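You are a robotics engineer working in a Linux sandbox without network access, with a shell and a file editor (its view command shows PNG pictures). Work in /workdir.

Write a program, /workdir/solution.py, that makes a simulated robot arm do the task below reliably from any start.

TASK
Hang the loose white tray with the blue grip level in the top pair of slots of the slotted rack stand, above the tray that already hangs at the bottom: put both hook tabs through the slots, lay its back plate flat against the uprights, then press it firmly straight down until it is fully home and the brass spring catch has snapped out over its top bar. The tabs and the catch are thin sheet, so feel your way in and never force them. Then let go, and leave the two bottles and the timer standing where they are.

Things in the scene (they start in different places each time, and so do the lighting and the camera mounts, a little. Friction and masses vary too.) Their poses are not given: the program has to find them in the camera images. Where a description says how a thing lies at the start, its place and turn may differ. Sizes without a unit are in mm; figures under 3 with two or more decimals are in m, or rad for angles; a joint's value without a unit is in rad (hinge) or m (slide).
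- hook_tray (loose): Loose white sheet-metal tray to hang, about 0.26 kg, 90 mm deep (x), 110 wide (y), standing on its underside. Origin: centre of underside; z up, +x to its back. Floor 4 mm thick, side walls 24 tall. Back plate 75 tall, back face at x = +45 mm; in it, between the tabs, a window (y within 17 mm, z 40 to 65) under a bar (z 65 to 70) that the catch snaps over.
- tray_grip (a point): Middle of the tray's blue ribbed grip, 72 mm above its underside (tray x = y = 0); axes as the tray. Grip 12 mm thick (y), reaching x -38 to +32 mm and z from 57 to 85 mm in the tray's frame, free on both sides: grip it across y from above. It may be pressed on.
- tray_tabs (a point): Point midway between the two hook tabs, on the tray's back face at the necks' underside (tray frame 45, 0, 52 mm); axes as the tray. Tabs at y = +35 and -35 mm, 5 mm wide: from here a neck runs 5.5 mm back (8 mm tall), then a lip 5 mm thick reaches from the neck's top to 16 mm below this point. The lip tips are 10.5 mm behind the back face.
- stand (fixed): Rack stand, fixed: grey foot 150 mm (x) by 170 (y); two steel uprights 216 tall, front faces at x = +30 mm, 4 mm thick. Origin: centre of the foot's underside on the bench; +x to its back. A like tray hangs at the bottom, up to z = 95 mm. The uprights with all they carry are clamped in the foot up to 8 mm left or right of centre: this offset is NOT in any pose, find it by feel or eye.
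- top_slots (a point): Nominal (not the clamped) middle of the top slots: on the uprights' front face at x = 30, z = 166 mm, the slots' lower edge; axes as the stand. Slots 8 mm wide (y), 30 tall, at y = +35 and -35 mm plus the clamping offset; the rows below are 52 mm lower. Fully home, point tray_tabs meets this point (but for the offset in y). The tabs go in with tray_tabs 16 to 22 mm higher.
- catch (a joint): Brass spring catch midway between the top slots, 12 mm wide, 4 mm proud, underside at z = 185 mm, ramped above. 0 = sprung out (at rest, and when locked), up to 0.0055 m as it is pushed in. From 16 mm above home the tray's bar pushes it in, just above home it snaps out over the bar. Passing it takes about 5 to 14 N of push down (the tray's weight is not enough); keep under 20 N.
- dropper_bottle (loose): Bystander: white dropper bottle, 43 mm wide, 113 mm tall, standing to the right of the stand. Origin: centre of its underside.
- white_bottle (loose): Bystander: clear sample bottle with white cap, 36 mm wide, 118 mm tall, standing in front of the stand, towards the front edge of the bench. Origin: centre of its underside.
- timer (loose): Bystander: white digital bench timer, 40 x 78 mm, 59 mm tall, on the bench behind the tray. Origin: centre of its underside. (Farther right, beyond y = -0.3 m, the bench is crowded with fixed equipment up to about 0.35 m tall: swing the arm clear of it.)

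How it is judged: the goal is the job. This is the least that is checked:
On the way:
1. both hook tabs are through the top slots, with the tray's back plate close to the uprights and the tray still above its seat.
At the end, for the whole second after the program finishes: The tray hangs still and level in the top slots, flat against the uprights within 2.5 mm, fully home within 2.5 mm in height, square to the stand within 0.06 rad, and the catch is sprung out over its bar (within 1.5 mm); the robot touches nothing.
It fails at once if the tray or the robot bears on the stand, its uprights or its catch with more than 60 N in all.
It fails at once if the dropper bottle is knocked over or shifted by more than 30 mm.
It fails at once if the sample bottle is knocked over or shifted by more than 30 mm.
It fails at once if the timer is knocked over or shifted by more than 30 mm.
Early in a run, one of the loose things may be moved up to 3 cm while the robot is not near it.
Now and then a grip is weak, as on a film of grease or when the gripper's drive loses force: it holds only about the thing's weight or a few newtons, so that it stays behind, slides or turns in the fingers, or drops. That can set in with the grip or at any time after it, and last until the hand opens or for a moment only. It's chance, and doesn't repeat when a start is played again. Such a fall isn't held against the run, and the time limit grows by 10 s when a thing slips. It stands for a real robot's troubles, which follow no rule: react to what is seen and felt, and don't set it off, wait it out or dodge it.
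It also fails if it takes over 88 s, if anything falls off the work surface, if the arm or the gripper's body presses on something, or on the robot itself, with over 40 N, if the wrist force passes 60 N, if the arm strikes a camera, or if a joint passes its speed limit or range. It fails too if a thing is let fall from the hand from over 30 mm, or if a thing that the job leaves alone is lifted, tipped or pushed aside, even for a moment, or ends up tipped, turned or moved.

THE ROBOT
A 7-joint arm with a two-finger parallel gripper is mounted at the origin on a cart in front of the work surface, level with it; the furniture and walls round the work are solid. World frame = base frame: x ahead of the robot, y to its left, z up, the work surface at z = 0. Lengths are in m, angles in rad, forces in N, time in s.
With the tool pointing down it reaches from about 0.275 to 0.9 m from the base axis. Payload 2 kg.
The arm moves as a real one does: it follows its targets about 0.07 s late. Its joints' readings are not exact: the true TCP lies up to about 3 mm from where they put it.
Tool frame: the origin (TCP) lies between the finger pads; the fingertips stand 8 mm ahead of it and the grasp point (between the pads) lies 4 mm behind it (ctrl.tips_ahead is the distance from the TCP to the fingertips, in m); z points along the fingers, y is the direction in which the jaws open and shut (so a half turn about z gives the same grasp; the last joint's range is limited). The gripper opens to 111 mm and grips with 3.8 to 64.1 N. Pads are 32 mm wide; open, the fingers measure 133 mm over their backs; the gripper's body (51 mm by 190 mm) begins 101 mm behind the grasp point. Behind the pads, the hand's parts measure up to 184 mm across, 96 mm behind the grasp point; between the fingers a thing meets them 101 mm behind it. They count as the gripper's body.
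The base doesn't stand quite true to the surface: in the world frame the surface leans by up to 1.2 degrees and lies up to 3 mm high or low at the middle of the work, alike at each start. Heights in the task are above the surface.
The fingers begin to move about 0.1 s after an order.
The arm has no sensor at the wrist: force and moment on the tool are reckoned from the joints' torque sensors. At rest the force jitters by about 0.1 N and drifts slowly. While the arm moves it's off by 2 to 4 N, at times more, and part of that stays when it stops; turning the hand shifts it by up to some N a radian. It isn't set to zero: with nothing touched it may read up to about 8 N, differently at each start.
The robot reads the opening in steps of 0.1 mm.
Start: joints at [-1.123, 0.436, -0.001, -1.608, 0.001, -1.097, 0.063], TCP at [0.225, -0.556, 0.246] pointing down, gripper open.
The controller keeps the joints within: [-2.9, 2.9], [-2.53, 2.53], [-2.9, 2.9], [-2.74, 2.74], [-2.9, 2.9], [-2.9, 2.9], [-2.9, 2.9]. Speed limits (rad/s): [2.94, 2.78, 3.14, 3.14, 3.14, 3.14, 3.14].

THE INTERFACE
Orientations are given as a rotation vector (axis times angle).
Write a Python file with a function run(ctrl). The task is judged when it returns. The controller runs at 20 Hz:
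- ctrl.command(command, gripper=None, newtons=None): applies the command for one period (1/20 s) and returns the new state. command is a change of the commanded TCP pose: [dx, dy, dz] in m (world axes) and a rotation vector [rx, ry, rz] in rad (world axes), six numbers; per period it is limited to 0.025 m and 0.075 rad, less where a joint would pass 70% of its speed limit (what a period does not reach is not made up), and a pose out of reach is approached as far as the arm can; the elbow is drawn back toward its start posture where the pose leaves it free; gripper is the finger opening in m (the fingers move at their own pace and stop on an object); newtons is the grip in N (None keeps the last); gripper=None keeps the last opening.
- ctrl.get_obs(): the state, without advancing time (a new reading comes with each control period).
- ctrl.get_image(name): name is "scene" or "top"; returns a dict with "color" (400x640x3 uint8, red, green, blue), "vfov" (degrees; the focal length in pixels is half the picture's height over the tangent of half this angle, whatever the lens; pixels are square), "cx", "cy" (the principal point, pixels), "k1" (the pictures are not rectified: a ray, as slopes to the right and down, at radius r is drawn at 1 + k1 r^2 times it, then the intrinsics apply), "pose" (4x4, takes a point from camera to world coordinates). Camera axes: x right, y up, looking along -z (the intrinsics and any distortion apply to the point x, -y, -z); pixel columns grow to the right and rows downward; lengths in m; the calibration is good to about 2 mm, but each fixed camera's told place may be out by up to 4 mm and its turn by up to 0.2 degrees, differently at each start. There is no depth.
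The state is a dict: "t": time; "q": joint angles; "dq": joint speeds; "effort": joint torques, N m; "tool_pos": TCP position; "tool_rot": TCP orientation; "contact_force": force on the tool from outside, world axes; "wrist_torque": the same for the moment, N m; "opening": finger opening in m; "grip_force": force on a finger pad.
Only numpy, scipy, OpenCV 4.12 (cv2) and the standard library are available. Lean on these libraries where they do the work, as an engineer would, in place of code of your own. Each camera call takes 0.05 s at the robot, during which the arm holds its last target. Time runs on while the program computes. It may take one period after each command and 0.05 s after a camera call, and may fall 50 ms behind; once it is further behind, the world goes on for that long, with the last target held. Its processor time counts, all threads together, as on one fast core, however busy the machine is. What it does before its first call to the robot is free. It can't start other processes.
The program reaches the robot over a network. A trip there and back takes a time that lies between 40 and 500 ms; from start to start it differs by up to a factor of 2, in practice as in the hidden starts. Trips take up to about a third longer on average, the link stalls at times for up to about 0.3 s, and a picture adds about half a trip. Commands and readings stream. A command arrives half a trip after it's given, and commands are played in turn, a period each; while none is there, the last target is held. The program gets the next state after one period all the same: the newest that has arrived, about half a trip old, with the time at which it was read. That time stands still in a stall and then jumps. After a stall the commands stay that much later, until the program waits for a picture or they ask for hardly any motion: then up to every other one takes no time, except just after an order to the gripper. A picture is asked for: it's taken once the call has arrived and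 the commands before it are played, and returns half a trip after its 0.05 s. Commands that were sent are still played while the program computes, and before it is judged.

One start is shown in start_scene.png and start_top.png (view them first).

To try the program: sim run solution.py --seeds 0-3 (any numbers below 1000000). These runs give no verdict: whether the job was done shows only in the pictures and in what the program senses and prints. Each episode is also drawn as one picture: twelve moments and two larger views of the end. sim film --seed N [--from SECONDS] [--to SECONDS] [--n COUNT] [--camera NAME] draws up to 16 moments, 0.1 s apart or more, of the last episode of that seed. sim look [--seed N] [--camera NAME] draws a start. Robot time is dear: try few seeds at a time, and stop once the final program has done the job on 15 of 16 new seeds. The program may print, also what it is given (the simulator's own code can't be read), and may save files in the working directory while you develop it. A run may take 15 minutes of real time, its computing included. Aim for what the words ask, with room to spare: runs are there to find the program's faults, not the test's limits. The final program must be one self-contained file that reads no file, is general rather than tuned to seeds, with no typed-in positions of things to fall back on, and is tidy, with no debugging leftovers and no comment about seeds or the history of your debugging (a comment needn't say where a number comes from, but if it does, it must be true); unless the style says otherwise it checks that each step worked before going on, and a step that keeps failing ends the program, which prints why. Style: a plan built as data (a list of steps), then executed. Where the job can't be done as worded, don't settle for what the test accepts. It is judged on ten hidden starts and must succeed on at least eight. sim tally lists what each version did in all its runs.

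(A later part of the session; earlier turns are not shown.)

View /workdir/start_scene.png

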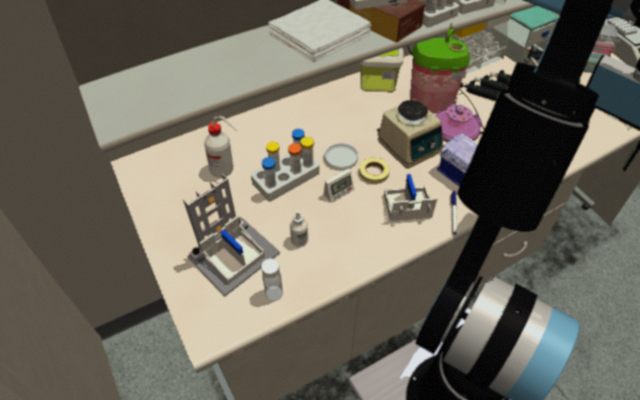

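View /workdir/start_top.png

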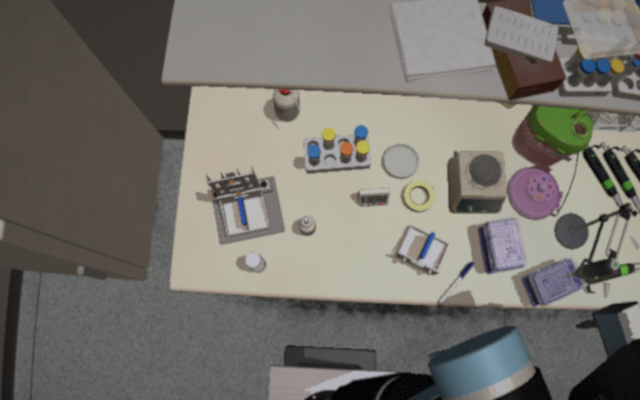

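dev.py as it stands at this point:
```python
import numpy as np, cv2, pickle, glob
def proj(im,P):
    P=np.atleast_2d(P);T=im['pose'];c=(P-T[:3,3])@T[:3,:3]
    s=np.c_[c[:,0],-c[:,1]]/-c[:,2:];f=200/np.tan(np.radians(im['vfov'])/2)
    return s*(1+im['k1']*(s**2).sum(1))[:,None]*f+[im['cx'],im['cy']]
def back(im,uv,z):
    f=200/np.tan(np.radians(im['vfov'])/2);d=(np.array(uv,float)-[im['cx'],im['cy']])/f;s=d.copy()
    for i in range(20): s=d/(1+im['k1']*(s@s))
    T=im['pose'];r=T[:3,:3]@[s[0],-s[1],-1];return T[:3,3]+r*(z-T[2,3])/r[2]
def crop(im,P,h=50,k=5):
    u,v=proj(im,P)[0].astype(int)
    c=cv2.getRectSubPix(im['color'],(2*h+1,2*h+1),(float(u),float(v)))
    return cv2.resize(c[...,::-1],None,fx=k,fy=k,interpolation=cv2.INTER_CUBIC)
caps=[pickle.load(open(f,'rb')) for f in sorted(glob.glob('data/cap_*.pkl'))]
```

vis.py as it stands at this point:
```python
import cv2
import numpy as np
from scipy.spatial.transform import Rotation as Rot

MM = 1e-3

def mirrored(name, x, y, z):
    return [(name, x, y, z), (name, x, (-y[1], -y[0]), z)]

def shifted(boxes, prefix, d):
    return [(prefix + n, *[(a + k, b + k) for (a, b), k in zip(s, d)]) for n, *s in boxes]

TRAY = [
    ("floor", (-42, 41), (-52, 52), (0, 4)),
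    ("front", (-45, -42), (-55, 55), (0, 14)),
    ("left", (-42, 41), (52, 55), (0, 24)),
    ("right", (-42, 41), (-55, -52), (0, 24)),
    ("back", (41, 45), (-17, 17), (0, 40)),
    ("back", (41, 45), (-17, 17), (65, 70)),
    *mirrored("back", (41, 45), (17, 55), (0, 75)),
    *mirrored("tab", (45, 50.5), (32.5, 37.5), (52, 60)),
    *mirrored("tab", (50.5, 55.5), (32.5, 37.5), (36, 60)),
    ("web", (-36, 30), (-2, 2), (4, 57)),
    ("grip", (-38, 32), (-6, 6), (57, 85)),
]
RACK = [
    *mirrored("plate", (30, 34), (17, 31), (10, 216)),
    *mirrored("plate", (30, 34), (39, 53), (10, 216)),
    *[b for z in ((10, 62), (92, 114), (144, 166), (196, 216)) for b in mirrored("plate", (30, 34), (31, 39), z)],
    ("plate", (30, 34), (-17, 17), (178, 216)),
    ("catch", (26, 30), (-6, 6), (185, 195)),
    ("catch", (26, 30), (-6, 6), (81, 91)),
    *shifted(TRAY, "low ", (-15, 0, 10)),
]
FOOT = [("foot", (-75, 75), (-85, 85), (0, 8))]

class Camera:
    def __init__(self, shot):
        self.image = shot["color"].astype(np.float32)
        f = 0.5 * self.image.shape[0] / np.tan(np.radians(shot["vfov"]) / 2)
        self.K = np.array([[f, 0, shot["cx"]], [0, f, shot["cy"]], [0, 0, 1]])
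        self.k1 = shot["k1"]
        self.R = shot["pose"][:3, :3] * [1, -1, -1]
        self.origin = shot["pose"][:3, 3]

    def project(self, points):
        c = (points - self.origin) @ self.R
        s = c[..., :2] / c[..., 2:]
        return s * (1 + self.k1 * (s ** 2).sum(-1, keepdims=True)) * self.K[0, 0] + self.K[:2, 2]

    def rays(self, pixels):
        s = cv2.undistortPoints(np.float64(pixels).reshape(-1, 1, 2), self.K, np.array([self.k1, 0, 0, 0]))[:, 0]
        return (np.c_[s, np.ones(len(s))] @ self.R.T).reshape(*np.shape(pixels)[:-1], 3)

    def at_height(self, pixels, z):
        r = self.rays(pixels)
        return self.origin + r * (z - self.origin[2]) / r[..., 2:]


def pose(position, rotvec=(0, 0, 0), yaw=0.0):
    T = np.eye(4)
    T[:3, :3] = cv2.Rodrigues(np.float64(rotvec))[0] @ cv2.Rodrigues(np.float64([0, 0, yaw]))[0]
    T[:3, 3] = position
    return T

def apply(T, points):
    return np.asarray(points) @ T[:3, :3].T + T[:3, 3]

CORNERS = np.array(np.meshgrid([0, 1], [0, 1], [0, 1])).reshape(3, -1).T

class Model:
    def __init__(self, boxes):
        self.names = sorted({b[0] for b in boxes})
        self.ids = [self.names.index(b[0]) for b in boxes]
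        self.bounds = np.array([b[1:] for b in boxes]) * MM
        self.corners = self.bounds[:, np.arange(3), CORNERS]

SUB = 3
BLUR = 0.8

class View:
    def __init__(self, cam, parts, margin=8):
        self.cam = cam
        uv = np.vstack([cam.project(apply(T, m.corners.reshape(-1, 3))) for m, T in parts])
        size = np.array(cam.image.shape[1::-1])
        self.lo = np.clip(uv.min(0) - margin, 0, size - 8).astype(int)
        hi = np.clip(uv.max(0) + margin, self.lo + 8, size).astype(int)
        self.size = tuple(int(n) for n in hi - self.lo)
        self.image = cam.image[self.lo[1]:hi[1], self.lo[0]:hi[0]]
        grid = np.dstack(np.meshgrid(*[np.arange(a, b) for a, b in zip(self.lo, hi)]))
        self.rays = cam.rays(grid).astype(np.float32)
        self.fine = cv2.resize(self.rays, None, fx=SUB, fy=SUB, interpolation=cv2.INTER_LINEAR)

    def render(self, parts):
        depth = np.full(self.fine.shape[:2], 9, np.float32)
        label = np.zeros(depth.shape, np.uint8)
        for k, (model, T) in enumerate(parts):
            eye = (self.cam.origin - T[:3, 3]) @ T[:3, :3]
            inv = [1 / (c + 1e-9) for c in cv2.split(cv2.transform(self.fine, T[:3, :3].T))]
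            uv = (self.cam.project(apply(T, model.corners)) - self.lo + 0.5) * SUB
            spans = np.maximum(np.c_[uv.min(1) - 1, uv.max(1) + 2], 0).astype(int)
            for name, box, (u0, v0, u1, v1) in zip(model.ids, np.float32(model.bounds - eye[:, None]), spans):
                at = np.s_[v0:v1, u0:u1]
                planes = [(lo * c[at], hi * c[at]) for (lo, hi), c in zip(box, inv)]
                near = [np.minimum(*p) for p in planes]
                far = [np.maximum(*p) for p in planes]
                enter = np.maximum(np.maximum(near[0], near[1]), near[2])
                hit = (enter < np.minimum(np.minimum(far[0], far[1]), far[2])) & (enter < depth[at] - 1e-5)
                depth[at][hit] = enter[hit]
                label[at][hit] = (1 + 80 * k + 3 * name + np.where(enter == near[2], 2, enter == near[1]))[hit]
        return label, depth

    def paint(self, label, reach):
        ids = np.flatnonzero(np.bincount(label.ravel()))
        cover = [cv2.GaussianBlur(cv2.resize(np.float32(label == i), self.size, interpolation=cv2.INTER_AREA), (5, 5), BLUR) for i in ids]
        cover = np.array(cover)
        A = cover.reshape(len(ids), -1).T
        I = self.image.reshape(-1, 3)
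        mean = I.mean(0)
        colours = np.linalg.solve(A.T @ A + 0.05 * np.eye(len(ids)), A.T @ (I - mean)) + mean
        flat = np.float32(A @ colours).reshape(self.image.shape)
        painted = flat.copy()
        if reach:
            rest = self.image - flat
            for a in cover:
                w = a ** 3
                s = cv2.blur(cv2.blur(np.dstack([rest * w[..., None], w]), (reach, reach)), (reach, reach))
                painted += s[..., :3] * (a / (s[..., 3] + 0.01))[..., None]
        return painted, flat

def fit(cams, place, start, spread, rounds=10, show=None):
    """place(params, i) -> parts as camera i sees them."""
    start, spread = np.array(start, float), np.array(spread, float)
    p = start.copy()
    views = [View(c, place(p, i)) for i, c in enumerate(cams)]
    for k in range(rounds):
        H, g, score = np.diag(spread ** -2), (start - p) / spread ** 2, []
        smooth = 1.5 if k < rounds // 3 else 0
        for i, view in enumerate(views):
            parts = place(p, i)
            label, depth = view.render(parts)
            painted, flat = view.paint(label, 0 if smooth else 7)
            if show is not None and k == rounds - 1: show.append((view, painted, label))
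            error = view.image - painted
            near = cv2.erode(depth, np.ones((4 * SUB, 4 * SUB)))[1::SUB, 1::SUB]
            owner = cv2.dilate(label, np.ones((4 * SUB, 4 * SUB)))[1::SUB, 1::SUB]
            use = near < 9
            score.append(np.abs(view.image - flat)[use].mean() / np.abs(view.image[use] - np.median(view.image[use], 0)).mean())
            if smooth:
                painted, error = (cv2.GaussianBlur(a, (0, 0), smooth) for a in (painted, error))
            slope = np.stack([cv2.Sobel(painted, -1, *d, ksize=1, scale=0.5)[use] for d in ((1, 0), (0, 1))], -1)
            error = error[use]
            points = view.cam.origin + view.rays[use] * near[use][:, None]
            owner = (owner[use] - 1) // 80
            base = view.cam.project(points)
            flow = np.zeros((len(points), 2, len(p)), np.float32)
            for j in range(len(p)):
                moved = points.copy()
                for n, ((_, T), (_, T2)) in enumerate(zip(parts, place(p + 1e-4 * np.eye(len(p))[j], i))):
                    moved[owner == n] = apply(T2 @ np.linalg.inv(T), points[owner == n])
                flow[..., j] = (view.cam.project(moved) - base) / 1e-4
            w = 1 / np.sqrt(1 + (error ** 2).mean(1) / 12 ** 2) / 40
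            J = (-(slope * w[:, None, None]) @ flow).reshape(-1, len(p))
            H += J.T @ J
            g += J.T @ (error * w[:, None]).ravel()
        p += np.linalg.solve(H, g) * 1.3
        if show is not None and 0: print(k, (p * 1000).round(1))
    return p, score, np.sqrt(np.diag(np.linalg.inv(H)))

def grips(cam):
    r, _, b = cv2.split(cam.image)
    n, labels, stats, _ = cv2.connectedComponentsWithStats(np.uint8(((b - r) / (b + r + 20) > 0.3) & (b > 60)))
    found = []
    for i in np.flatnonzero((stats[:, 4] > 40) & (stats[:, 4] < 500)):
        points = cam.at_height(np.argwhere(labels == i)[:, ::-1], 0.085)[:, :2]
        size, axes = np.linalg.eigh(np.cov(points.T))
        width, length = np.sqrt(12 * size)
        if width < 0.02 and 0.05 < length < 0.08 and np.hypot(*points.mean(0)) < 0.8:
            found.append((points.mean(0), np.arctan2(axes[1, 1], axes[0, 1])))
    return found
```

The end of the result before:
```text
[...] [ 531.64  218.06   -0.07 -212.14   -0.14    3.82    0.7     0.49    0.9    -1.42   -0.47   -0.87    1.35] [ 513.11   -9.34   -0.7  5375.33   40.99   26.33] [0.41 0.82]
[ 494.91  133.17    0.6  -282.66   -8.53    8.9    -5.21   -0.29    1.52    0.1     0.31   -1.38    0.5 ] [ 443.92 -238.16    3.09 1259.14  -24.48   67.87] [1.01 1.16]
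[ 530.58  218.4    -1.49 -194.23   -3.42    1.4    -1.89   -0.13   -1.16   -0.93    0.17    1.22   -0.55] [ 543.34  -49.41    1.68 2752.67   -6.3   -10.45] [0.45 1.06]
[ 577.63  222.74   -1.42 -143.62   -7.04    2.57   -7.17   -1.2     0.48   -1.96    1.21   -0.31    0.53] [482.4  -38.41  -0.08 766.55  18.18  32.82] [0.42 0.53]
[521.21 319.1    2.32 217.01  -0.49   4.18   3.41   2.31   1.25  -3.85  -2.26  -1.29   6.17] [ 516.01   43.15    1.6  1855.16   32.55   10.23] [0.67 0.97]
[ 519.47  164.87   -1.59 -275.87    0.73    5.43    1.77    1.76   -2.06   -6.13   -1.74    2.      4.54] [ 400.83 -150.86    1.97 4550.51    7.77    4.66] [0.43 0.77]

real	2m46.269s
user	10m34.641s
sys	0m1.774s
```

```bash
cd /workdir; python3 - <<'E'
s=open('vis.py').read()
a=s.index('TRAY = [');b=s.index('class Camera')
s=s[:a]+'''TRAY = [
    ("floor", (-41, 41), (-51.5, 51.5), (0, 4)),
    ("front", (-45, -41), (-51.5, 51.5), (0, 18)),
    ("left", (-45, 41), (51.5, 55), (0, 24)),
    ("right", (-45, 41), (-55, -51.5), (0, 24)),
    ("back", (41, 45), (-17, 17), (0, 40)),
    ("back", (41, 45), (-17, 17), (65, 70)),
    *mirrored("back", (41, 45), (17, 55), (0, 75)),
    *mirrored("tab", (45, 50.5), (32.5, 37.5), (52, 60)),
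    *mirrored("tab", (50.5, 55.5), (32.5, 37.5), (36, 60)),
    ("web", (-40, 41), (-2, 2), (4, 60)),
    ("grip", (-36.5, 30.5), (-5.5, 5.5), (60, 83)),
]
RACK = [
    *mirrored("plate", (30, 34), (18, 31), (10, 216)),
    *mirrored("plate", (30, 34), (39, 51.5), (10, 216)),
    *[box for z in ((10, 62), (92, 114), (144, 166), (196, 216))
      for box in mirrored("plate", (30, 34), (31, 39), z)],
    *mirrored("plate", (34, 51), (18, 19), (10, 216)),
    *mirrored("plate", (34, 51), (50.5, 51.5), (10, 216)),
    *[("plate", (31, 34), (-18, 18), z) for z in ((72, 110), (145, 158), (175, 213))],
    ("catch", (26, 30), (-6, 6), (185, 200)),
    ("catch", (26, 30), (-6, 6), (81, 96)),
    *shifted(TRAY, "low ", (-15, 0, 10)),
]
FOOT = [
    ("foot", (-75, 75), (-85, 85), (0, 10)),
    *mirrored("clamp", (20, 65), (59, 73), (10, 29)),
    *mirrored("knob", (30, 42), (60, 72), (29, 37)),
]

'''+s[b:]
s=s.replace('BLUR = 0.8','BLUR = 0.9')
open('vis.py','w').write(s)
E
cat > exp1.py <<'E'
import pickle,time
mT,mR,mF=Model(TRAY),Model(RACK),Model(FOOT)
def pS(p,i):
    T=pose(p[:3]+(p[7:10] if i==0 else p[10:13]),(*p[4:6],0),p[3]); return [(mF,T),(mR,T@pose((0,p[6],0)))]
def pT(p,i):
    return [(mT,pose(p[:3]+(p[6:9] if i==0 else p[9:12]),(*p[4:6],0),p[3]))]
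def run(ctrl):
    cv2.setNumThreads(1)
    np.set_printoptions(suppress=True,precision=4,linewidth=200)
    L=dict(log=[],img=[]);tag=['']
    def shots():
        s=[ctrl.get_image(n) for n in ('scene','top')];L['img'].append((tag[0],s,ctrl.get_obs()));return [Camera(x) for x in s]
    cams=shots()
    g=sorted(grips(cams[1]),key=lambda a:-a[0][1])
    c,y=g[0]; y=(y+np.pi/2)%np.pi-np.pi/2
    c=cams[1].at_height(cams[1].project(np.r_[c,.085])[None],.095)[0,:2]+.018*np.array([np.cos(y),np.sin(y)])
    ps,s,sd=fit(cams,pS,[*c,0,y,-.005,.005,0]+[0]*6,[.02,.02,.002,.1,.001,.001,.008]+[.003]*6,15)
    c,y=g[1];o=[]
    for yy in (y,y+np.pi):
        p,s,sd=fit(cams,pT,[*(c+.003*np.array([np.cos(yy),np.sin(yy)])),0,yy,-.005,.005]+[0]*6,[.02,.02,.002,.1,1e-4,1e-4]+[.003]*6,9)
        o.append((sum(s),p))
    pt=min(o,key=lambda a:a[0])[1];L['ps']=ps;L['pt']=pt
    o=ctrl.get_obs();print('t',o['t'],ps,pt)
    st=dict(p=o['tool_pos'].copy(),R=Rot.from_rotvec(o['tool_rot']),yaw=-1.186)
    def step(p,R,**k):
        o=ctrl.command(np.r_[p-st['p'],(R*st['R'].inv()).as_rotvec()],**k);st['p']=p;st['R']=R
        L['log'].append((tag[0],p,R.as_rotvec(),o));return o
    def go(p,yaw=None,v=.25,hold=0,**k):
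        yaw=st['yaw'] if yaw is None else yaw
        p0,y0=st['p'],st['yaw'];n=int(max(np.linalg.norm(p-p0)/v,abs(yaw-y0)/.8)*1.5*20)+4
        for i in range(1,n+1):
            s=i/n;s=s*s*(3-2*s)
            o=step(p0+(p-p0)*s,Rot.from_rotvec([-.005,.005,0])*Rot.from_euler('xz',[np.pi,y0+(yaw-y0)*s]),**k);k={}
        st['yaw']=yaw
        for i in range(hold): o=step(st['p'],st['R'])
        print(tag[0],round(o['t'],2),(o['tool_pos']-p)*1e3,o['contact_force'],o['opening'],o['grip_force'],o['q'])
    T=pose(pt[:3],(*pt[4:6],0),pt[3]);S=pose(ps[:3],(*ps[4:6],0),ps[3])@pose((0,ps[6],0))
    yaw=(pt[3]+np.pi)%(2*np.pi)-np.pi
    tag[0]='up';go(np.array([.2,-.48,.4]),gripper=.045)
    go(np.array([.38,-.2,.4]),yaw/2)
    go(apply(T,(0,0,.13)),yaw,hold=14);shots()
    tag[0]='down';go(apply(T,(0,0,.067)),v=.1,hold=14);shots()
    tag[0]='grip';go(st['p'],hold=25,gripper=0,newtons=55)
    tag[0]='lift';go(apply(T,(0,0,.1)),v=.1,hold=14);shots()
    go(apply(T,(0,0,.225)),hold=14);shots()
    tag[0]='carry';go(apply(S,(-.065,-.14,.225)),ps[3],hold=14);shots()
    go(apply(S,(-.065,0,.225)),hold=14);shots()
    tag[0]='pre';go(apply(S,(-.04,0,.2)),v=.08,hold=20);shots()
    tag[0]='pre2';go(apply(S,(-.035,0.007,.2)),v=.08,hold=20);shots()
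    tag[0]='touch';f0=ctrl.get_obs()['contact_force'];p0=st['p']
    for i in range(200):
        o=step(st['p']+S[:3,0]*.00012,st['R'])
        if (o['contact_force']-f0)@S[:3,0]<-6:break
    tag[0]='rest';go(st['p'],hold=20);shots()
    tag[0]='back';go(p0,v=.02,hold=20)
    pickle.dump(L,open('data/e1_%d.pkl'%(time.time()*1000),'wb'))
E
cat vis.py exp1.py > x.py; sim run x.py --seeds 0-1; ls pics
```

```text
seed 0: ran (48.41 s, 1.17 s of it while the program computed)
  peaks (forces smoothed over 0.04 s; joint_speed as a share of its limit): {'wrist_N': 6.68, 'joint_speed': 0.28}
  printed:
    t 1.6917 [ 0.543   0.2808 -0.0012 -0.2938 -0.0057  0.005   0.0053 -0.0032 -0.0001 -0.0029  0.0032  0.      0.0003] [ 0.4702 -0.0018 -0.0017  1.9082 -0.005   0.005  -0.0045  0.0019 -0.0017  0.0044 -0.002  -0.0021]
    up 2.91 [  2.4347  -8.7581 -16.1525] [ 2.3163  2.8711 -5.4053] 0.045018 0.0 [-1.087   0.2193 -0.0175 -1.5729 -0.004  -1.3428  0.0824]
    up 7.12 [-1.8969 -2.8685  0.3714] [-7.8101 -6.534  -5.261 ] 0.045018 0.0 [-0.526   0.0064  0.1299 -1.7754 -0.007  -1.3623 -1.3267]
    up 10.07 [ 0.0375 -0.2268  0.5847] [ -1.6311 -12.962   -4.9784] 0.045018 0.0 [-0.0175  0.3603  0.1231 -2.0834 -0.0728 -0.7067 -1.7547]
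    down 12.48 [ 0.319  -0.0343  0.7559] [ -0.8186 -11.3845  -5.3555] 0.045018 0.0 [ 0.0698  0.4893  0.014  -2.1034 -0.0199 -0.553  -1.8091]
    grip 14.57 [ 0.0142 -0.1535  0.465 ] [ -0.8167 -12.7932  -2.0791] 0.011833999999999999 54.8965448141098 [ 0.1028  0.4991 -0.0287 -2.0913  0.0184 -0.5568 -1.8464]
    lift 15.91 [-0.0786 -0.084   0.3736] [ -1.19   -11.9564  -7.9706] 0.011833999999999999 54.898059368133545 [ 0.1254  0.4458 -0.0569 -2.0636  0.0346 -0.6387 -1.8621]
    lift 18.17 [ 0.0449 -0.0835  0.154 ] [ -2.0866 -11.4879  -8.576 ] 0.011833999999999999 54.898136258125305 [ 0.1502  0.2662 -0.0823 -1.9345  0.0218 -0.9477 -1.85  ]
    carry 23.81 [-0.055  -0.1785  0.4284] [-4.9935  1.2104 -7.3035] 0.011833999999999999 54.8978590965271 [ 0.6516  0.3092 -0.2464 -1.8887  0.0869 -0.961   0.6604]
    carry 26.37 [-0.0683 -0.197   0.5438] [-4.9828  1.0212 -6.821 ] 0.011833999999999999 54.89796459674835 [ 0.7036  0.435  -0.0998 -1.6812  0.0468 -1.0346  0.8829]
    pre 29.03 [-0.0564 -0.0324  0.4129] [-4.9269  1.8693 -7.3792] 0.011833999999999999 54.89776790142059 [ 0.6384  0.4782 -0.0575 -1.6756  0.0291 -0.9953  0.8651]
    pre2 31.23 [ 0.0137 -0.0377  0.1344] [-3.9362  1.4923 -7.1407] 0.011833999999999999 54.897971749305725 [ 0.6227  0.4875 -0.0343 -1.6579  0.0167 -1.0035  0.8771]
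    rest 43.27 [-1.5866  0.2707  0.0208] [-11.0475   4.0689  -5.6683] 0.011833999999999999 54.873000383377075 [ 0.5674  0.5061  0.0027 -1.6225 -0.0024 -1.0227  0.8634]
    back 46.92 [-0.1488 -0.1199  0.4966] [-4.4666  1.2682 -7.6005] 0.011833999999999999 54.89777863025665 [ 0.6021  0.4805 -0.0048 -1.6654  0.0004 -1.0022  0.8916]
seed 1: stopped at 9.47 s: the force at the wrist passed 60 N (9.47 s, 1.28 s of it while the program computed)
  peaks (forces smoothed over 0.04 s; joint_speed as a share of its limit): {'wrist_N': 60.12, 'joint_speed': 0.25}
  printed:
    t 1.7833 [ 0.4819  0.3166  0.0003  0.2668 -0.004   0.0069 -0.0025  0.0039  0.0001 -0.0066 -0.0039 -0.      0.0073] [ 0.4973 -0.0462  0.0035  4.9584 -0.005   0.005  -0.0011  0.0014  0.0054  0.001  -0.0014  0.0024]
    up 2.98 [  1.8435  -6.7262 -11.9548] [-0.4677 -2.9184 -1.1544] 0.045018 0.0 [-1.0861  0.2136 -0.0177 -1.57   -0.0039 -1.3513  0.083 ]
    up 5.1 [ -7.2644 -10.9853   0.844 ] [ 2.397  -0.7012 -0.766 ] 0.045018 0.0 [-0.5903 -0.0042  0.1729 -1.7851 -0.0071 -1.3607  0.2661]
    up 7.97 [ 0.2546 -0.2545  1.0271] [-0.4951 -4.0268 -0.5471] 0.045018 0.0 [-0.0419  0.4066  0.0391 -1.9894 -0.0312 -0.7495  1.3422]
seed 0 drawn, picture: /workdir/pics/film_18_0.png
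seed 1 drawn, picture: /workdir/pics/film_18_1.png
2 run
film_18_0.png
film_18_1.png
```

View /workdir/pics/film_18_1.png

```bash
cd /workdir; cat > v1.py <<'E'
from dev import *
import sys
np.set_printoptions(suppress=True,precision=2,linewidth=200)
L=pickle.load(open(sorted(glob.glob('data/e1_*'))[-1],'rb'))
o=[]
for tag,s,ob in L['img'][1:]:
    P=ob['tool_pos']
    o.append(np.vstack([crop(x,P,65,3) for x in s]))
o+= [o[0]*0]*(10-len(o))
cv2.imwrite('a.png',np.vstack([np.hstack(o[:5]),np.hstack(o[5:10])]))
for k,(tag,p,r,ob) in enumerate(L['log']):
    if tag in('touch','rest','back') and k%3==0 or tag in ('down','grip') and k%2==0: print(tag,round(ob['t'],2),p*1e3,(ob['tool_pos']-p)*1e3,ob['contact_force'],ob['wrist_torque'],ob['opening'])
E
python3 v1.py
```

View /workdir/a.png

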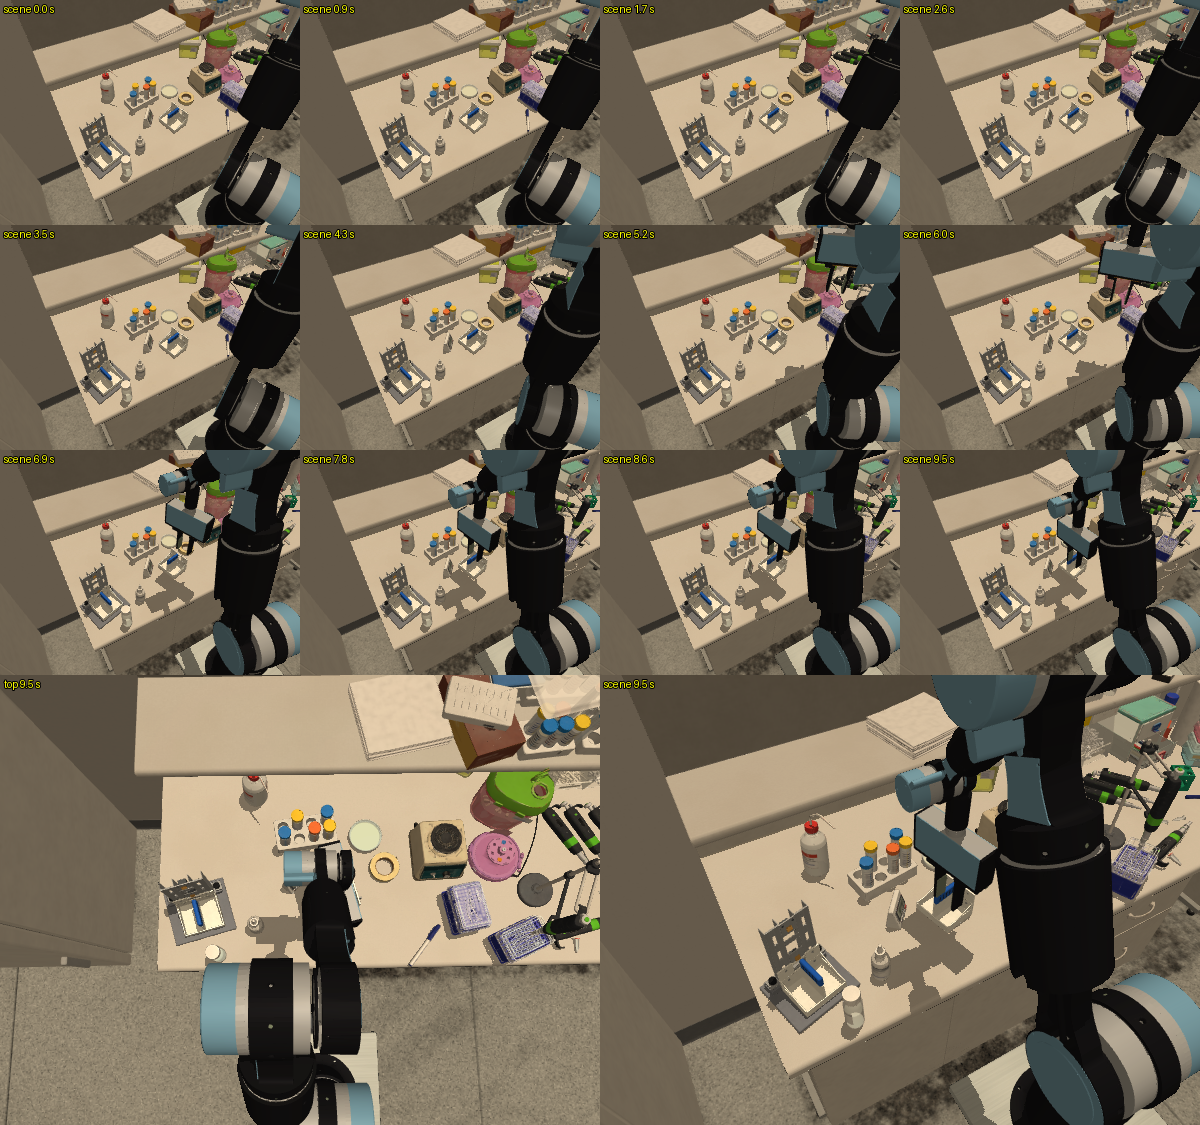

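```text
down 10.78 [470.82  -1.15 126.84] [ 0.08 -0.27  1.83] [ -1.52 -12.74  -4.8 ] [-2.12  0.02  0.61] 0.045018
down 10.88 [470.8   -1.17 122.81] [ 0.07 -0.15  5.84] [ -1.48 -12.54  -4.72] [-2.12  0.03  0.6 ] 0.045018
down 10.98 [470.77  -1.2  116.8 ] [-0.12  0.19 11.67] [ -1.28 -12.46  -4.71] [-2.11 -0.01  0.61] 0.045018
down 11.09 [470.73  -1.24 109.37] [ 0.61 -0.14 16.88] [ -1.76 -12.58  -4.69] [-2.12  0.05  0.61] 0.045018
down 11.18 [470.69  -1.28 101.09] [ 1.34 -0.16 20.52] [ -1.68 -12.49  -5.11] [-2.11  0.04  0.61] 0.045018
down 11.29 [470.65  -1.32  92.52] [ 0.49  0.17 21.36] [ -2.76 -12.44  -5.32] [-2.09  0.19  0.6 ] 0.045018
down 11.37 [470.61  -1.36  84.24] [ 0.28  0.27 23.63] [ -2.71 -12.11  -5.06] [-2.04  0.19  0.59] 0.045018
down 11.47 [470.57  -1.4   76.81] [ 0.05  0.16 22.47] [ -2.08 -11.85  -5.7 ] [-1.99  0.07  0.57] 0.045018
down 11.58 [470.54  -1.43  70.8 ] [-0.14  0.09 18.37] [ -1.29 -11.27  -5.32] [-1.89 -0.03  0.55] 0.045018
down 11.68 [470.52  -1.45  66.77] [-0.22  0.05 14.34] [ -1.33 -11.58  -4.7 ] [-1.95 -0.    0.56] 0.045018
down 11.79 [470.51  -1.46  65.31] [-0.29 -0.    8.35] [ -0.79 -11.67  -5.29] [-1.96 -0.09  0.57] 0.045018
down 11.88 [470.51  -1.46  65.31] [-0.34 -0.04  3.58] [ -0.64 -11.87  -5.4 ] [-1.99 -0.16  0.58] 0.045018
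down 11.99 [470.51  -1.46  65.31] [-0.4  -0.07  0.38] [ -0.09 -11.62  -5.57] [-1.97 -0.24  0.57] 0.045018
down 12.09 [470.51  -1.46  65.31] [-0.92 -0.12 -0.13] [ -0.24 -11.76  -5.25] [-1.98 -0.21  0.58] 0.045018
down 12.19 [470.51  -1.46  65.31] [-0.8  -0.14  0.21] [ -0.34 -11.77  -5.69] [-1.97 -0.23  0.57] 0.045018
down 12.29 [470.51  -1.46  65.31] [-0.1  -0.08  0.72] [ -0.86 -11.46  -5.58] [-1.92 -0.14  0.56] 0.045018
down 12.39 [470.51  -1.46  65.31] [ 0.27 -0.05  0.92] [ -0.95 -11.39  -5.38] [-1.91 -0.09  0.55] 0.045018
down 12.48 [470.51  -1.46  65.31] [ 0.32 -0.03  0.76] [ -0.82 -11.38  -5.36] [-1.92 -0.11  0.54] 0.045018
grip 13.18 [470.51  -1.46  65.31] [-0.06 -0.06  0.38] [ -0.62 -11.21  -5.34] [-1.89 -0.16  0.55] 0.045018
grip 13.32 [470.51  -1.46  65.31] [-0.06 -0.06  0.38] [ -0.53 -11.44  -5.33] [-1.91 -0.16  0.55] 0.045018
grip 13.41 [470.51  -1.46  65.31] [-0.05  0.14  0.42] [ -0.88 -11.22  -5.35] [-1.87 -0.12  0.54] 0.042943999999999996
grip 13.52 [470.51  -1.46  65.31] [ 0.08 -0.18  0.54] [ -1.01 -10.98  -5.14] [-1.86 -0.09  0.54] 0.018178
grip 13.57 [470.51  -1.46  65.31] [ 0.02 -0.3   0.54] [ -0.1  -11.29  -6.65] [-1.91 -0.16  0.54] 0.011833999999999999
grip 13.71 [470.51  -1.46  65.31] [ 0.02 -0.25  0.48] [ -0.74 -11.86  -4.12] [-2.03 -0.02  0.55] 0.011833999999999999
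grip 13.81 [470.51  -1.46  65.31] [ 0.01 -0.21  0.48] [ -0.79 -12.    -4.15] [-2.08 -0.03  0.57] 0.011833999999999999
grip 13.91 [470.51  -1.46  65.31] [ 0.01 -0.18  0.48] [ -0.69 -12.09  -3.77] [-2.1  -0.02  0.57] 0.011833999999999999
grip 14.02 [470.51  -1.46  65.31] [ 0.01 -0.17  0.47] [ -0.73 -12.23  -3.54] [-2.12 -0.02  0.57] 0.011833999999999999
grip 14.12 [470.51  -1.46  65.31] [ 0.01 -0.17  0.47] [ -0.69 -12.45  -3.28] [-2.14 -0.01  0.58] 0.011833999999999999
grip 14.21 [470.51  -1.46  65.31] [ 0.01 -0.16  0.47] [ -0.78 -12.43  -2.98] [-2.17 -0.01  0.57] 0.011833999999999999
grip 14.32 [470.51  -1.46  65.31] [ 0.01 -0.16  0.47] [ -0.86 -12.47  -2.75] [-2.2   0.01  0.57] 0.011833999999999999
grip 14.42 [470.51  -1.46  65.31] [ 0.02 -0.15  0.47] [ -0.8  -12.47  -2.46] [-2.22  0.    0.59] 0.011833999999999999
grip 14.5 [470.51  -1.46  65.31] [ 0.01 -0.15  0.47] [ -0.85 -12.62  -2.36] [-2.22  0.01  0.59] 0.011833999999999999
touch 32.12 [514.21 303.81 198.85] [-0.21 -0.07  0.41] [-3.85  1.58 -7.16] [0.07 0.78 0.19] 0.011833999999999999
touch 32.25 [514.55 303.71 198.85] [-0.56  0.03  0.42] [-3.79  1.52 -7.3 ] [0.07 0.78 0.19] 0.011833999999999999
touch 32.42 [514.89 303.6  198.85] [-0.74  0.    0.41] [-3.75  1.66 -7.24] [0.08 0.78 0.19] 0.011833999999999999
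touch 32.58 [515.24 303.5  198.85] [-0.85 -0.01  0.34] [-3.87  1.49 -7.28] [0.07 0.79 0.18] 0.011833999999999999
touch 32.73 [515.58 303.39 198.85] [-0.92 -0.14  0.28] [-3.97  1.47 -6.97] [0.08 0.79 0.18] 0.011833999999999999
touch 32.85 [515.93 303.29 198.85] [-0.91 -0.05  0.38] [-4.56  1.42 -6.97] [0.08 0.87 0.2 ] 0.011833999999999999
touch 33.01 [516.27 303.18 198.84] [-0.58  0.19  0.67] [-4.71  1.46 -6.77] [0.09 0.89 0.22] 0.011833999999999999
touch 33.17 [516.62 303.08 198.84] [-0.56  0.16  0.84] [-4.54  1.54 -6.73] [0.1  0.89 0.22] 0.011833999999999999
touch 33.32 [516.96 302.98 198.84] [-0.56  0.17  0.94] [-4.47  1.47 -6.59] [0.11 0.87 0.22] 0.011833999999999999
touch 33.48 [517.31 302.87 198.84] [-0.58  0.13  0.63] [-4.54  1.82 -6.73] [0.13 0.9  0.22] 0.011833999999999999
touch 33.61 [517.65 302.77 198.84] [-0.67  0.13  0.45] [-4.54  1.67 -6.81] [0.13 0.89 0.23] 0.011833999999999999
touch 33.78 [518.   302.66 198.84] [-0.61  0.11  0.43] [-4.66  1.84 -7.03] [0.14 0.91 0.23] 0.011833999999999999
touch 33.91 [518.34 302.56 198.84] [-0.67  0.13  0.43] [-4.6   1.57 -6.71] [0.12 0.91 0.22] 0.011833999999999999
touch 34.08 [518.68 302.45 198.84] [-0.64  0.11  0.42] [-4.78  1.72 -6.84] [0.12 0.93 0.23] 0.011833999999999999
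touch 34.23 [519.03 302.35 198.84] [-0.64  0.11  0.41] [-4.76  1.58 -6.79] [0.11 0.94 0.23] 0.011833999999999999
touch 34.38 [519.37 302.25 198.83] [-0.64  0.11  0.41] [-4.46  1.57 -6.88] [0.09 0.88 0.21] 0.011833999999999999
touch 34.39 [519.72 302.14 198.83] [-0.95  0.2   0.41] [-4.57  1.56 -6.87] [0.09 0.88 0.2 ] 0.011833999999999999
touch 34.65 [520.06 302.04 198.83] [-0.8   0.15  0.4 ] [-4.54  1.54 -6.5 ] [0.11 0.89 0.22] 0.011833999999999999
touch 34.82 [520.41 301.93 198.83] [-0.98  0.21  0.43] [-4.62  1.49 -6.48] [0.1  0.88 0.21] 0.011833999999999999
touch 34.98 [520.75 301.83 198.83] [-0.88  0.21  0.42] [-4.43  1.61 -6.7 ] [0.11 0.86 0.21] 0.011833999999999999
touch 35.13 [521.1  301.72 198.83] [-0.69  0.14  0.43] [-4.33  1.75 -7.01] [0.11 0.87 0.2 ] 0.011833999999999999
touch 35.27 [521.44 301.62 198.83] [-0.49  0.04  0.39] [-4.67  1.55 -6.99] [0.08 0.91 0.22] 0.011833999999999999
touch 35.43 [521.79 301.52 198.83] [-0.59  0.06  0.41] [-4.54  1.42 -6.99] [0.07 0.92 0.22] 0.011833999999999999
touch 35.58 [522.13 301.41 198.83] [-0.61  0.13  0.43] [-4.7   1.24 -6.9 ] [0.03 0.93 0.21] 0.011833999999999999
touch 35.72 [522.48 301.31 198.82] [-0.65  0.13  0.42] [-4.81  1.33 -7.01] [0.06 0.93 0.22] 0.011833999999999999
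touch 35.87 [522.82 301.2  198.82] [-0.64  0.11  0.42] [-5.01  1.33 -6.91] [0.05 0.98 0.22] 0.011833999999999999
touch 36.02 [523.16 301.1  198.82] [-0.64  0.11  0.41] [-5.08  1.16 -6.61] [0.05 0.96 0.22] 0.011833999999999999
touch 36.18 [523.51 300.99 198.82] [-0.6   0.1   0.41] [-4.73  1.23 -6.56] [0.07 0.91 0.21] 0.011833999999999999
touch 36.33 [523.85 300.89 198.82] [-0.64  0.11  0.42] [-4.82  1.41 -6.75] [0.08 0.93 0.23] 0.011833999999999999
touch 36.45 [524.2  300.79 198.82] [-0.7   0.13  0.42] [-4.97  1.36 -6.75] [0.07 0.96 0.22] 0.011833999999999999
touch 36.62 [524.54 300.68 198.82] [-0.63  0.11  0.41] [-5.15  1.51 -6.82] [0.1  0.98 0.23] 0.011833999999999999
touch 36.75 [524.89 300.58 198.82] [-0.69  0.13  0.42] [-5.26  1.42 -6.77] [0.08 1.01 0.24] 0.011833999999999999
touch 36.92 [525.23 300.47 198.81] [-0.63  0.11  0.41] [-4.95  1.59 -6.65] [0.11 0.95 0.23] 0.011833999999999999
touch 37.08 [525.58 300.37 198.81] [-0.64  0.11  0.41] [-4.96  1.54 -6.78] [0.09 0.96 0.24] 0.011833999999999999
touch 37.22 [525.92 300.26 198.81] [-0.65  0.12  0.42] [-4.9   1.35 -6.54] [0.07 0.95 0.22] 0.011833999999999999
touch 37.38 [526.27 300.16 198.81] [-0.63  0.11  0.42] [-4.72  1.15 -6.52] [0.04 0.94 0.21] 0.011833999999999999
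touch 37.53 [526.61 300.06 198.81] [-0.62  0.11  0.41] [-4.74  1.14 -6.46] [0.04 0.92 0.22] 0.011833999999999999
touch 37.67 [526.95 299.95 198.81] [-0.64  0.11  0.41] [-4.88  0.93 -6.5 ] [0.   0.95 0.21] 0.011833999999999999
touch 37.83 [527.3  299.85 198.81] [-0.64  0.11  0.41] [-4.84  0.99 -6.64] [0.02 0.94 0.21] 0.011833999999999999
touch 37.96 [527.64 299.74 198.81] [-0.68  0.12  0.41] [-4.86  0.96 -6.54] [0.01 0.95 0.21] 0.011833999999999999
touch 38.12 [527.99 299.64 198.81] [-0.64  0.11  0.41] [-4.97  0.78 -6.54] [-0.02  0.96  0.22] 0.011833999999999999
touch 38.27 [528.33 299.53 198.8 ] [-0.64  0.11  0.42] [-4.63  0.77 -6.71] [-0.02  0.89  0.19] 0.011833999999999999
touch 38.42 [528.68 299.43 198.8 ] [-0.64  0.11  0.41] [-4.49  0.86 -6.43] [-0.03  0.88  0.18] 0.011833999999999999
touch 38.57 [529.02 299.33 198.8 ] [-0.66  0.12  0.41] [-4.46  0.91 -6.52] [-0.02  0.88  0.2 ] 0.011833999999999999
touch 38.72 [529.37 299.22 198.8 ] [-0.66  0.12  0.41] [-4.55  1.11 -6.58] [0.01 0.89 0.2 ] 0.011833999999999999
touch 38.88 [529.71 299.12 198.8 ] [-0.62  0.11  0.41] [-4.51  0.8  -6.79] [-0.02  0.87  0.2 ] 0.011833999999999999
touch 39.02 [530.06 299.01 198.8 ] [-0.63  0.11  0.42] [-4.37  1.16 -6.77] [0.01 0.86 0.2 ] 0.011833999999999999
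touch 39.17 [530.4  298.91 198.8 ] [-0.64  0.11  0.42] [-4.57  1.5  -6.8 ] [0.08 0.89 0.21] 0.011833999999999999
touch 39.33 [530.74 298.8  198.8 ] [-0.62  0.11  0.42] [-4.67  1.56 -6.77] [0.09 0.91 0.22] 0.011833999999999999
touch 39.48 [531.09 298.7  198.8 ] [-0.64  0.11  0.42] [-4.62  1.55 -6.75] [0.08 0.9  0.22] 0.011833999999999999
touch 39.62 [531.43 298.6  198.79] [-0.66  0.11  0.41] [-4.45  1.61 -6.52] [0.13 0.89 0.22] 0.011833999999999999
touch 39.77 [531.78 298.49 198.79] [-0.66  0.11  0.41] [-4.67  1.7  -6.62] [0.13 0.89 0.22] 0.011833999999999999
touch 39.92 [532.12 298.39 198.79] [-0.66  0.12  0.42] [-4.52  1.93 -6.58] [0.16 0.89 0.23] 0.011833999999999999
touch 40.07 [532.47 298.28 198.79] [-0.65  0.12  0.42] [-4.63  1.85 -6.96] [0.15 0.89 0.22] 0.011833999999999999
touch 40.21 [532.81 298.18 198.79] [-0.67  0.12  0.41] [-4.6   1.84 -6.88] [0.14 0.9  0.22] 0.011833999999999999
touch 40.37 [533.16 298.08 198.79] [-0.65  0.12  0.41] [-4.57  1.9  -6.8 ] [0.16 0.91 0.23] 0.011833999999999999
touch 40.53 [533.5  297.97 198.79] [-0.62  0.1   0.41] [-4.63  2.01 -6.76] [0.18 0.91 0.22] 0.011833999999999999
touch 40.67 [533.85 297.87 198.79] [-0.66  0.11  0.41] [-4.62  2.36 -6.63] [0.23 0.9  0.24] 0.011833999999999999
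touch 40.83 [534.19 297.76 198.79] [-0.62  0.1   0.42] [-4.8   2.42 -6.82] [0.23 0.93 0.25] 0.011833999999999999
touch 40.97 [534.54 297.66 198.78] [-0.66  0.12  0.41] [-5.01  2.44 -6.58] [0.25 0.97 0.25] 0.011833999999999999
touch 41.12 [534.88 297.55 198.78] [-0.64  0.11  0.41] [-5.    2.45 -6.54] [0.25 0.95 0.25] 0.011833999999999999
touch 41.28 [535.22 297.45 198.78] [-0.62  0.1   0.42] [-4.76  2.34 -6.73] [0.24 0.93 0.25] 0.011833999999999999
touch 41.42 [535.57 297.35 198.78] [-0.66  0.12  0.41] [-4.68  2.44 -6.74] [0.25 0.91 0.25] 0.011833999999999999
touch 41.58 [535.91 297.24 198.78] [-0.76  0.11  0.39] [-5.39  2.76 -6.85] [0.33 1.06 0.26] 0.011833999999999999
touch 41.72 [536.26 297.14 198.78] [-1.04  0.17  0.33] [-6.07  3.2  -6.64] [0.41 1.28 0.29] 0.011833999999999999
touch 41.86 [536.6  297.03 198.78] [-1.31  0.23  0.28] [-7.45  3.34 -6.29] [0.48 1.56 0.35] 0.011833999999999999
touch 42.02 [536.95 296.93 198.78] [-1.58  0.28  0.22] [-9.11  3.9  -5.91] [0.63 1.98 0.41] 0.011833999999999999
rest 42.18 [537.06 296.89 198.78] [-1.62  0.27  0.16] [-10.38   4.27  -5.77] [0.73 2.28 0.45] 0.011833999999999999
rest 42.32 [537.06 296.89 198.78] [-1.59  0.24  0.1 ] [-11.06   4.38  -5.52] [0.76 2.44 0.47] 0.011833999999999999
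rest 42.47 [537.06 296.89 198.78] [-1.59  0.25  0.05] [-11.01   4.34  -5.47] [0.74 2.43 0.47] 0.011833999999999999
rest 42.62 [537.06 296.89 198.78] [-1.59  0.25  0.04] [-11.08   4.2   -5.47] [0.72 2.42 0.46] 0.011833999999999999
rest 42.78 [537.06 296.89 198.78] [-1.59  0.26  0.04] [-10.95   4.17  -5.65] [0.7  2.42 0.46] 0.011833999999999999
rest 42.92 [537.06 296.89 198.78] [-1.59  0.26  0.04] [-10.94   4.05  -5.57] [0.7  2.4  0.45] 0.011833999999999999
rest 43.07 [537.06 296.89 198.78] [-1.59  0.26  0.03] [-11.05   4.08  -5.5 ] [0.69 2.43 0.46] 0.011833999999999999
rest 43.22 [537.06 296.89 198.78] [-1.59  0.27  0.02] [-10.95   3.97  -5.62] [0.67 2.42 0.46] 0.011833999999999999
back 44.02 [536.9  296.94 198.78] [-1.42  0.22  0.01] [-10.91   3.92  -5.75] [0.67 2.4  0.45] 0.011833999999999999
back 44.17 [536.07 297.19 198.78] [-0.6  -0.02  0.01] [-10.71   4.08  -5.78] [0.67 2.39 0.45] 0.011833999999999999
back 44.32 [534.67 297.62 198.78] [ 0.8  -0.44  0.  ] [-10.99   4.24  -5.84] [0.72 2.43 0.47] 0.011833999999999999
back 44.48 [532.81 298.18 198.79] [ 2.55 -1.03 -0.23] [-8.83  3.98 -6.19] [0.62 1.92 0.4 ] 0.011833999999999999
back 44.6 [530.59 298.85 198.8 ] [ 4.58 -1.43 -0.53] [-5.33  2.3  -7.1 ] [0.23 1.08 0.26] 0.011833999999999999
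back 44.77 [528.14 299.59 198.81] [ 5.09 -1.41  0.28] [-4.58  2.23 -7.31] [0.18 0.91 0.23] 0.011833999999999999
back 44.92 [525.58 300.37 198.81] [ 4.94 -1.61  0.56] [-4.21  2.06 -7.51] [0.13 0.85 0.2 ] 0.011833999999999999
back 45.03 [523.01 301.15 198.82] [ 5.3  -1.67  0.5 ] [-3.86  1.69 -7.46] [0.09 0.79 0.19] 0.011833999999999999
back 45.23 [520.56 301.89 198.83] [ 4.24 -1.35  0.42] [-3.61  0.8  -7.85] [-0.06  0.78  0.16] 0.011833999999999999
back 45.35 [518.35 302.56 198.84] [ 4.28 -1.36  0.43] [-4.29  1.18 -7.93] [-0.    0.88  0.19] 0.011833999999999999
back 45.52 [516.48 303.12 198.84] [ 3.44 -1.11  0.43] [-4.16  1.   -8.02] [-0.03  0.85  0.18] 0.011833999999999999
back 45.56 [515.08 303.55 198.85] [ 4.21 -1.34  0.43] [-4.32  0.87 -7.77] [-0.04  0.87  0.18] 0.011833999999999999
back 45.82 [514.26 303.79 198.85] [ 1.95 -0.63  0.47] [-4.66  1.34 -7.54] [0.02 0.92 0.21] 0.011833999999999999
back 45.93 [514.09 303.84 198.85] [ 1.34 -0.48  0.4 ] [-4.3   1.72 -7.56] [0.07 0.87 0.2 ] 0.011833999999999999
back 46.12 [514.09 303.84 198.85] [ 0.09 -0.12  0.41] [-4.51  1.4  -7.39] [0.06 0.9  0.22] 0.011833999999999999
back 46.26 [514.09 303.84 198.85] [-0.09 -0.05  0.46] [-4.43  1.34 -7.54] [0.05 0.9  0.22] 0.011833999999999999
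back 46.42 [514.09 303.84 198.85] [-0.06 -0.15  0.47] [-4.63  1.3  -7.68] [0.03 0.9  0.21] 0.011833999999999999
back 46.57 [514.09 303.84 198.85] [-0.04 -0.22  0.48] [-4.55  1.36 -7.47] [0.02 0.9  0.21] 0.011833999999999999
back 46.68 [514.09 303.84 198.85] [-0.09 -0.17  0.49] [-4.59  1.24 -7.69] [0.01 0.91 0.21] 0.011833999999999999
back 46.86 [514.09 303.84 198.85] [-0.15 -0.11  0.49] [-4.34  1.25 -7.5 ] [0.02 0.88 0.2 ] 0.011833999999999999
```

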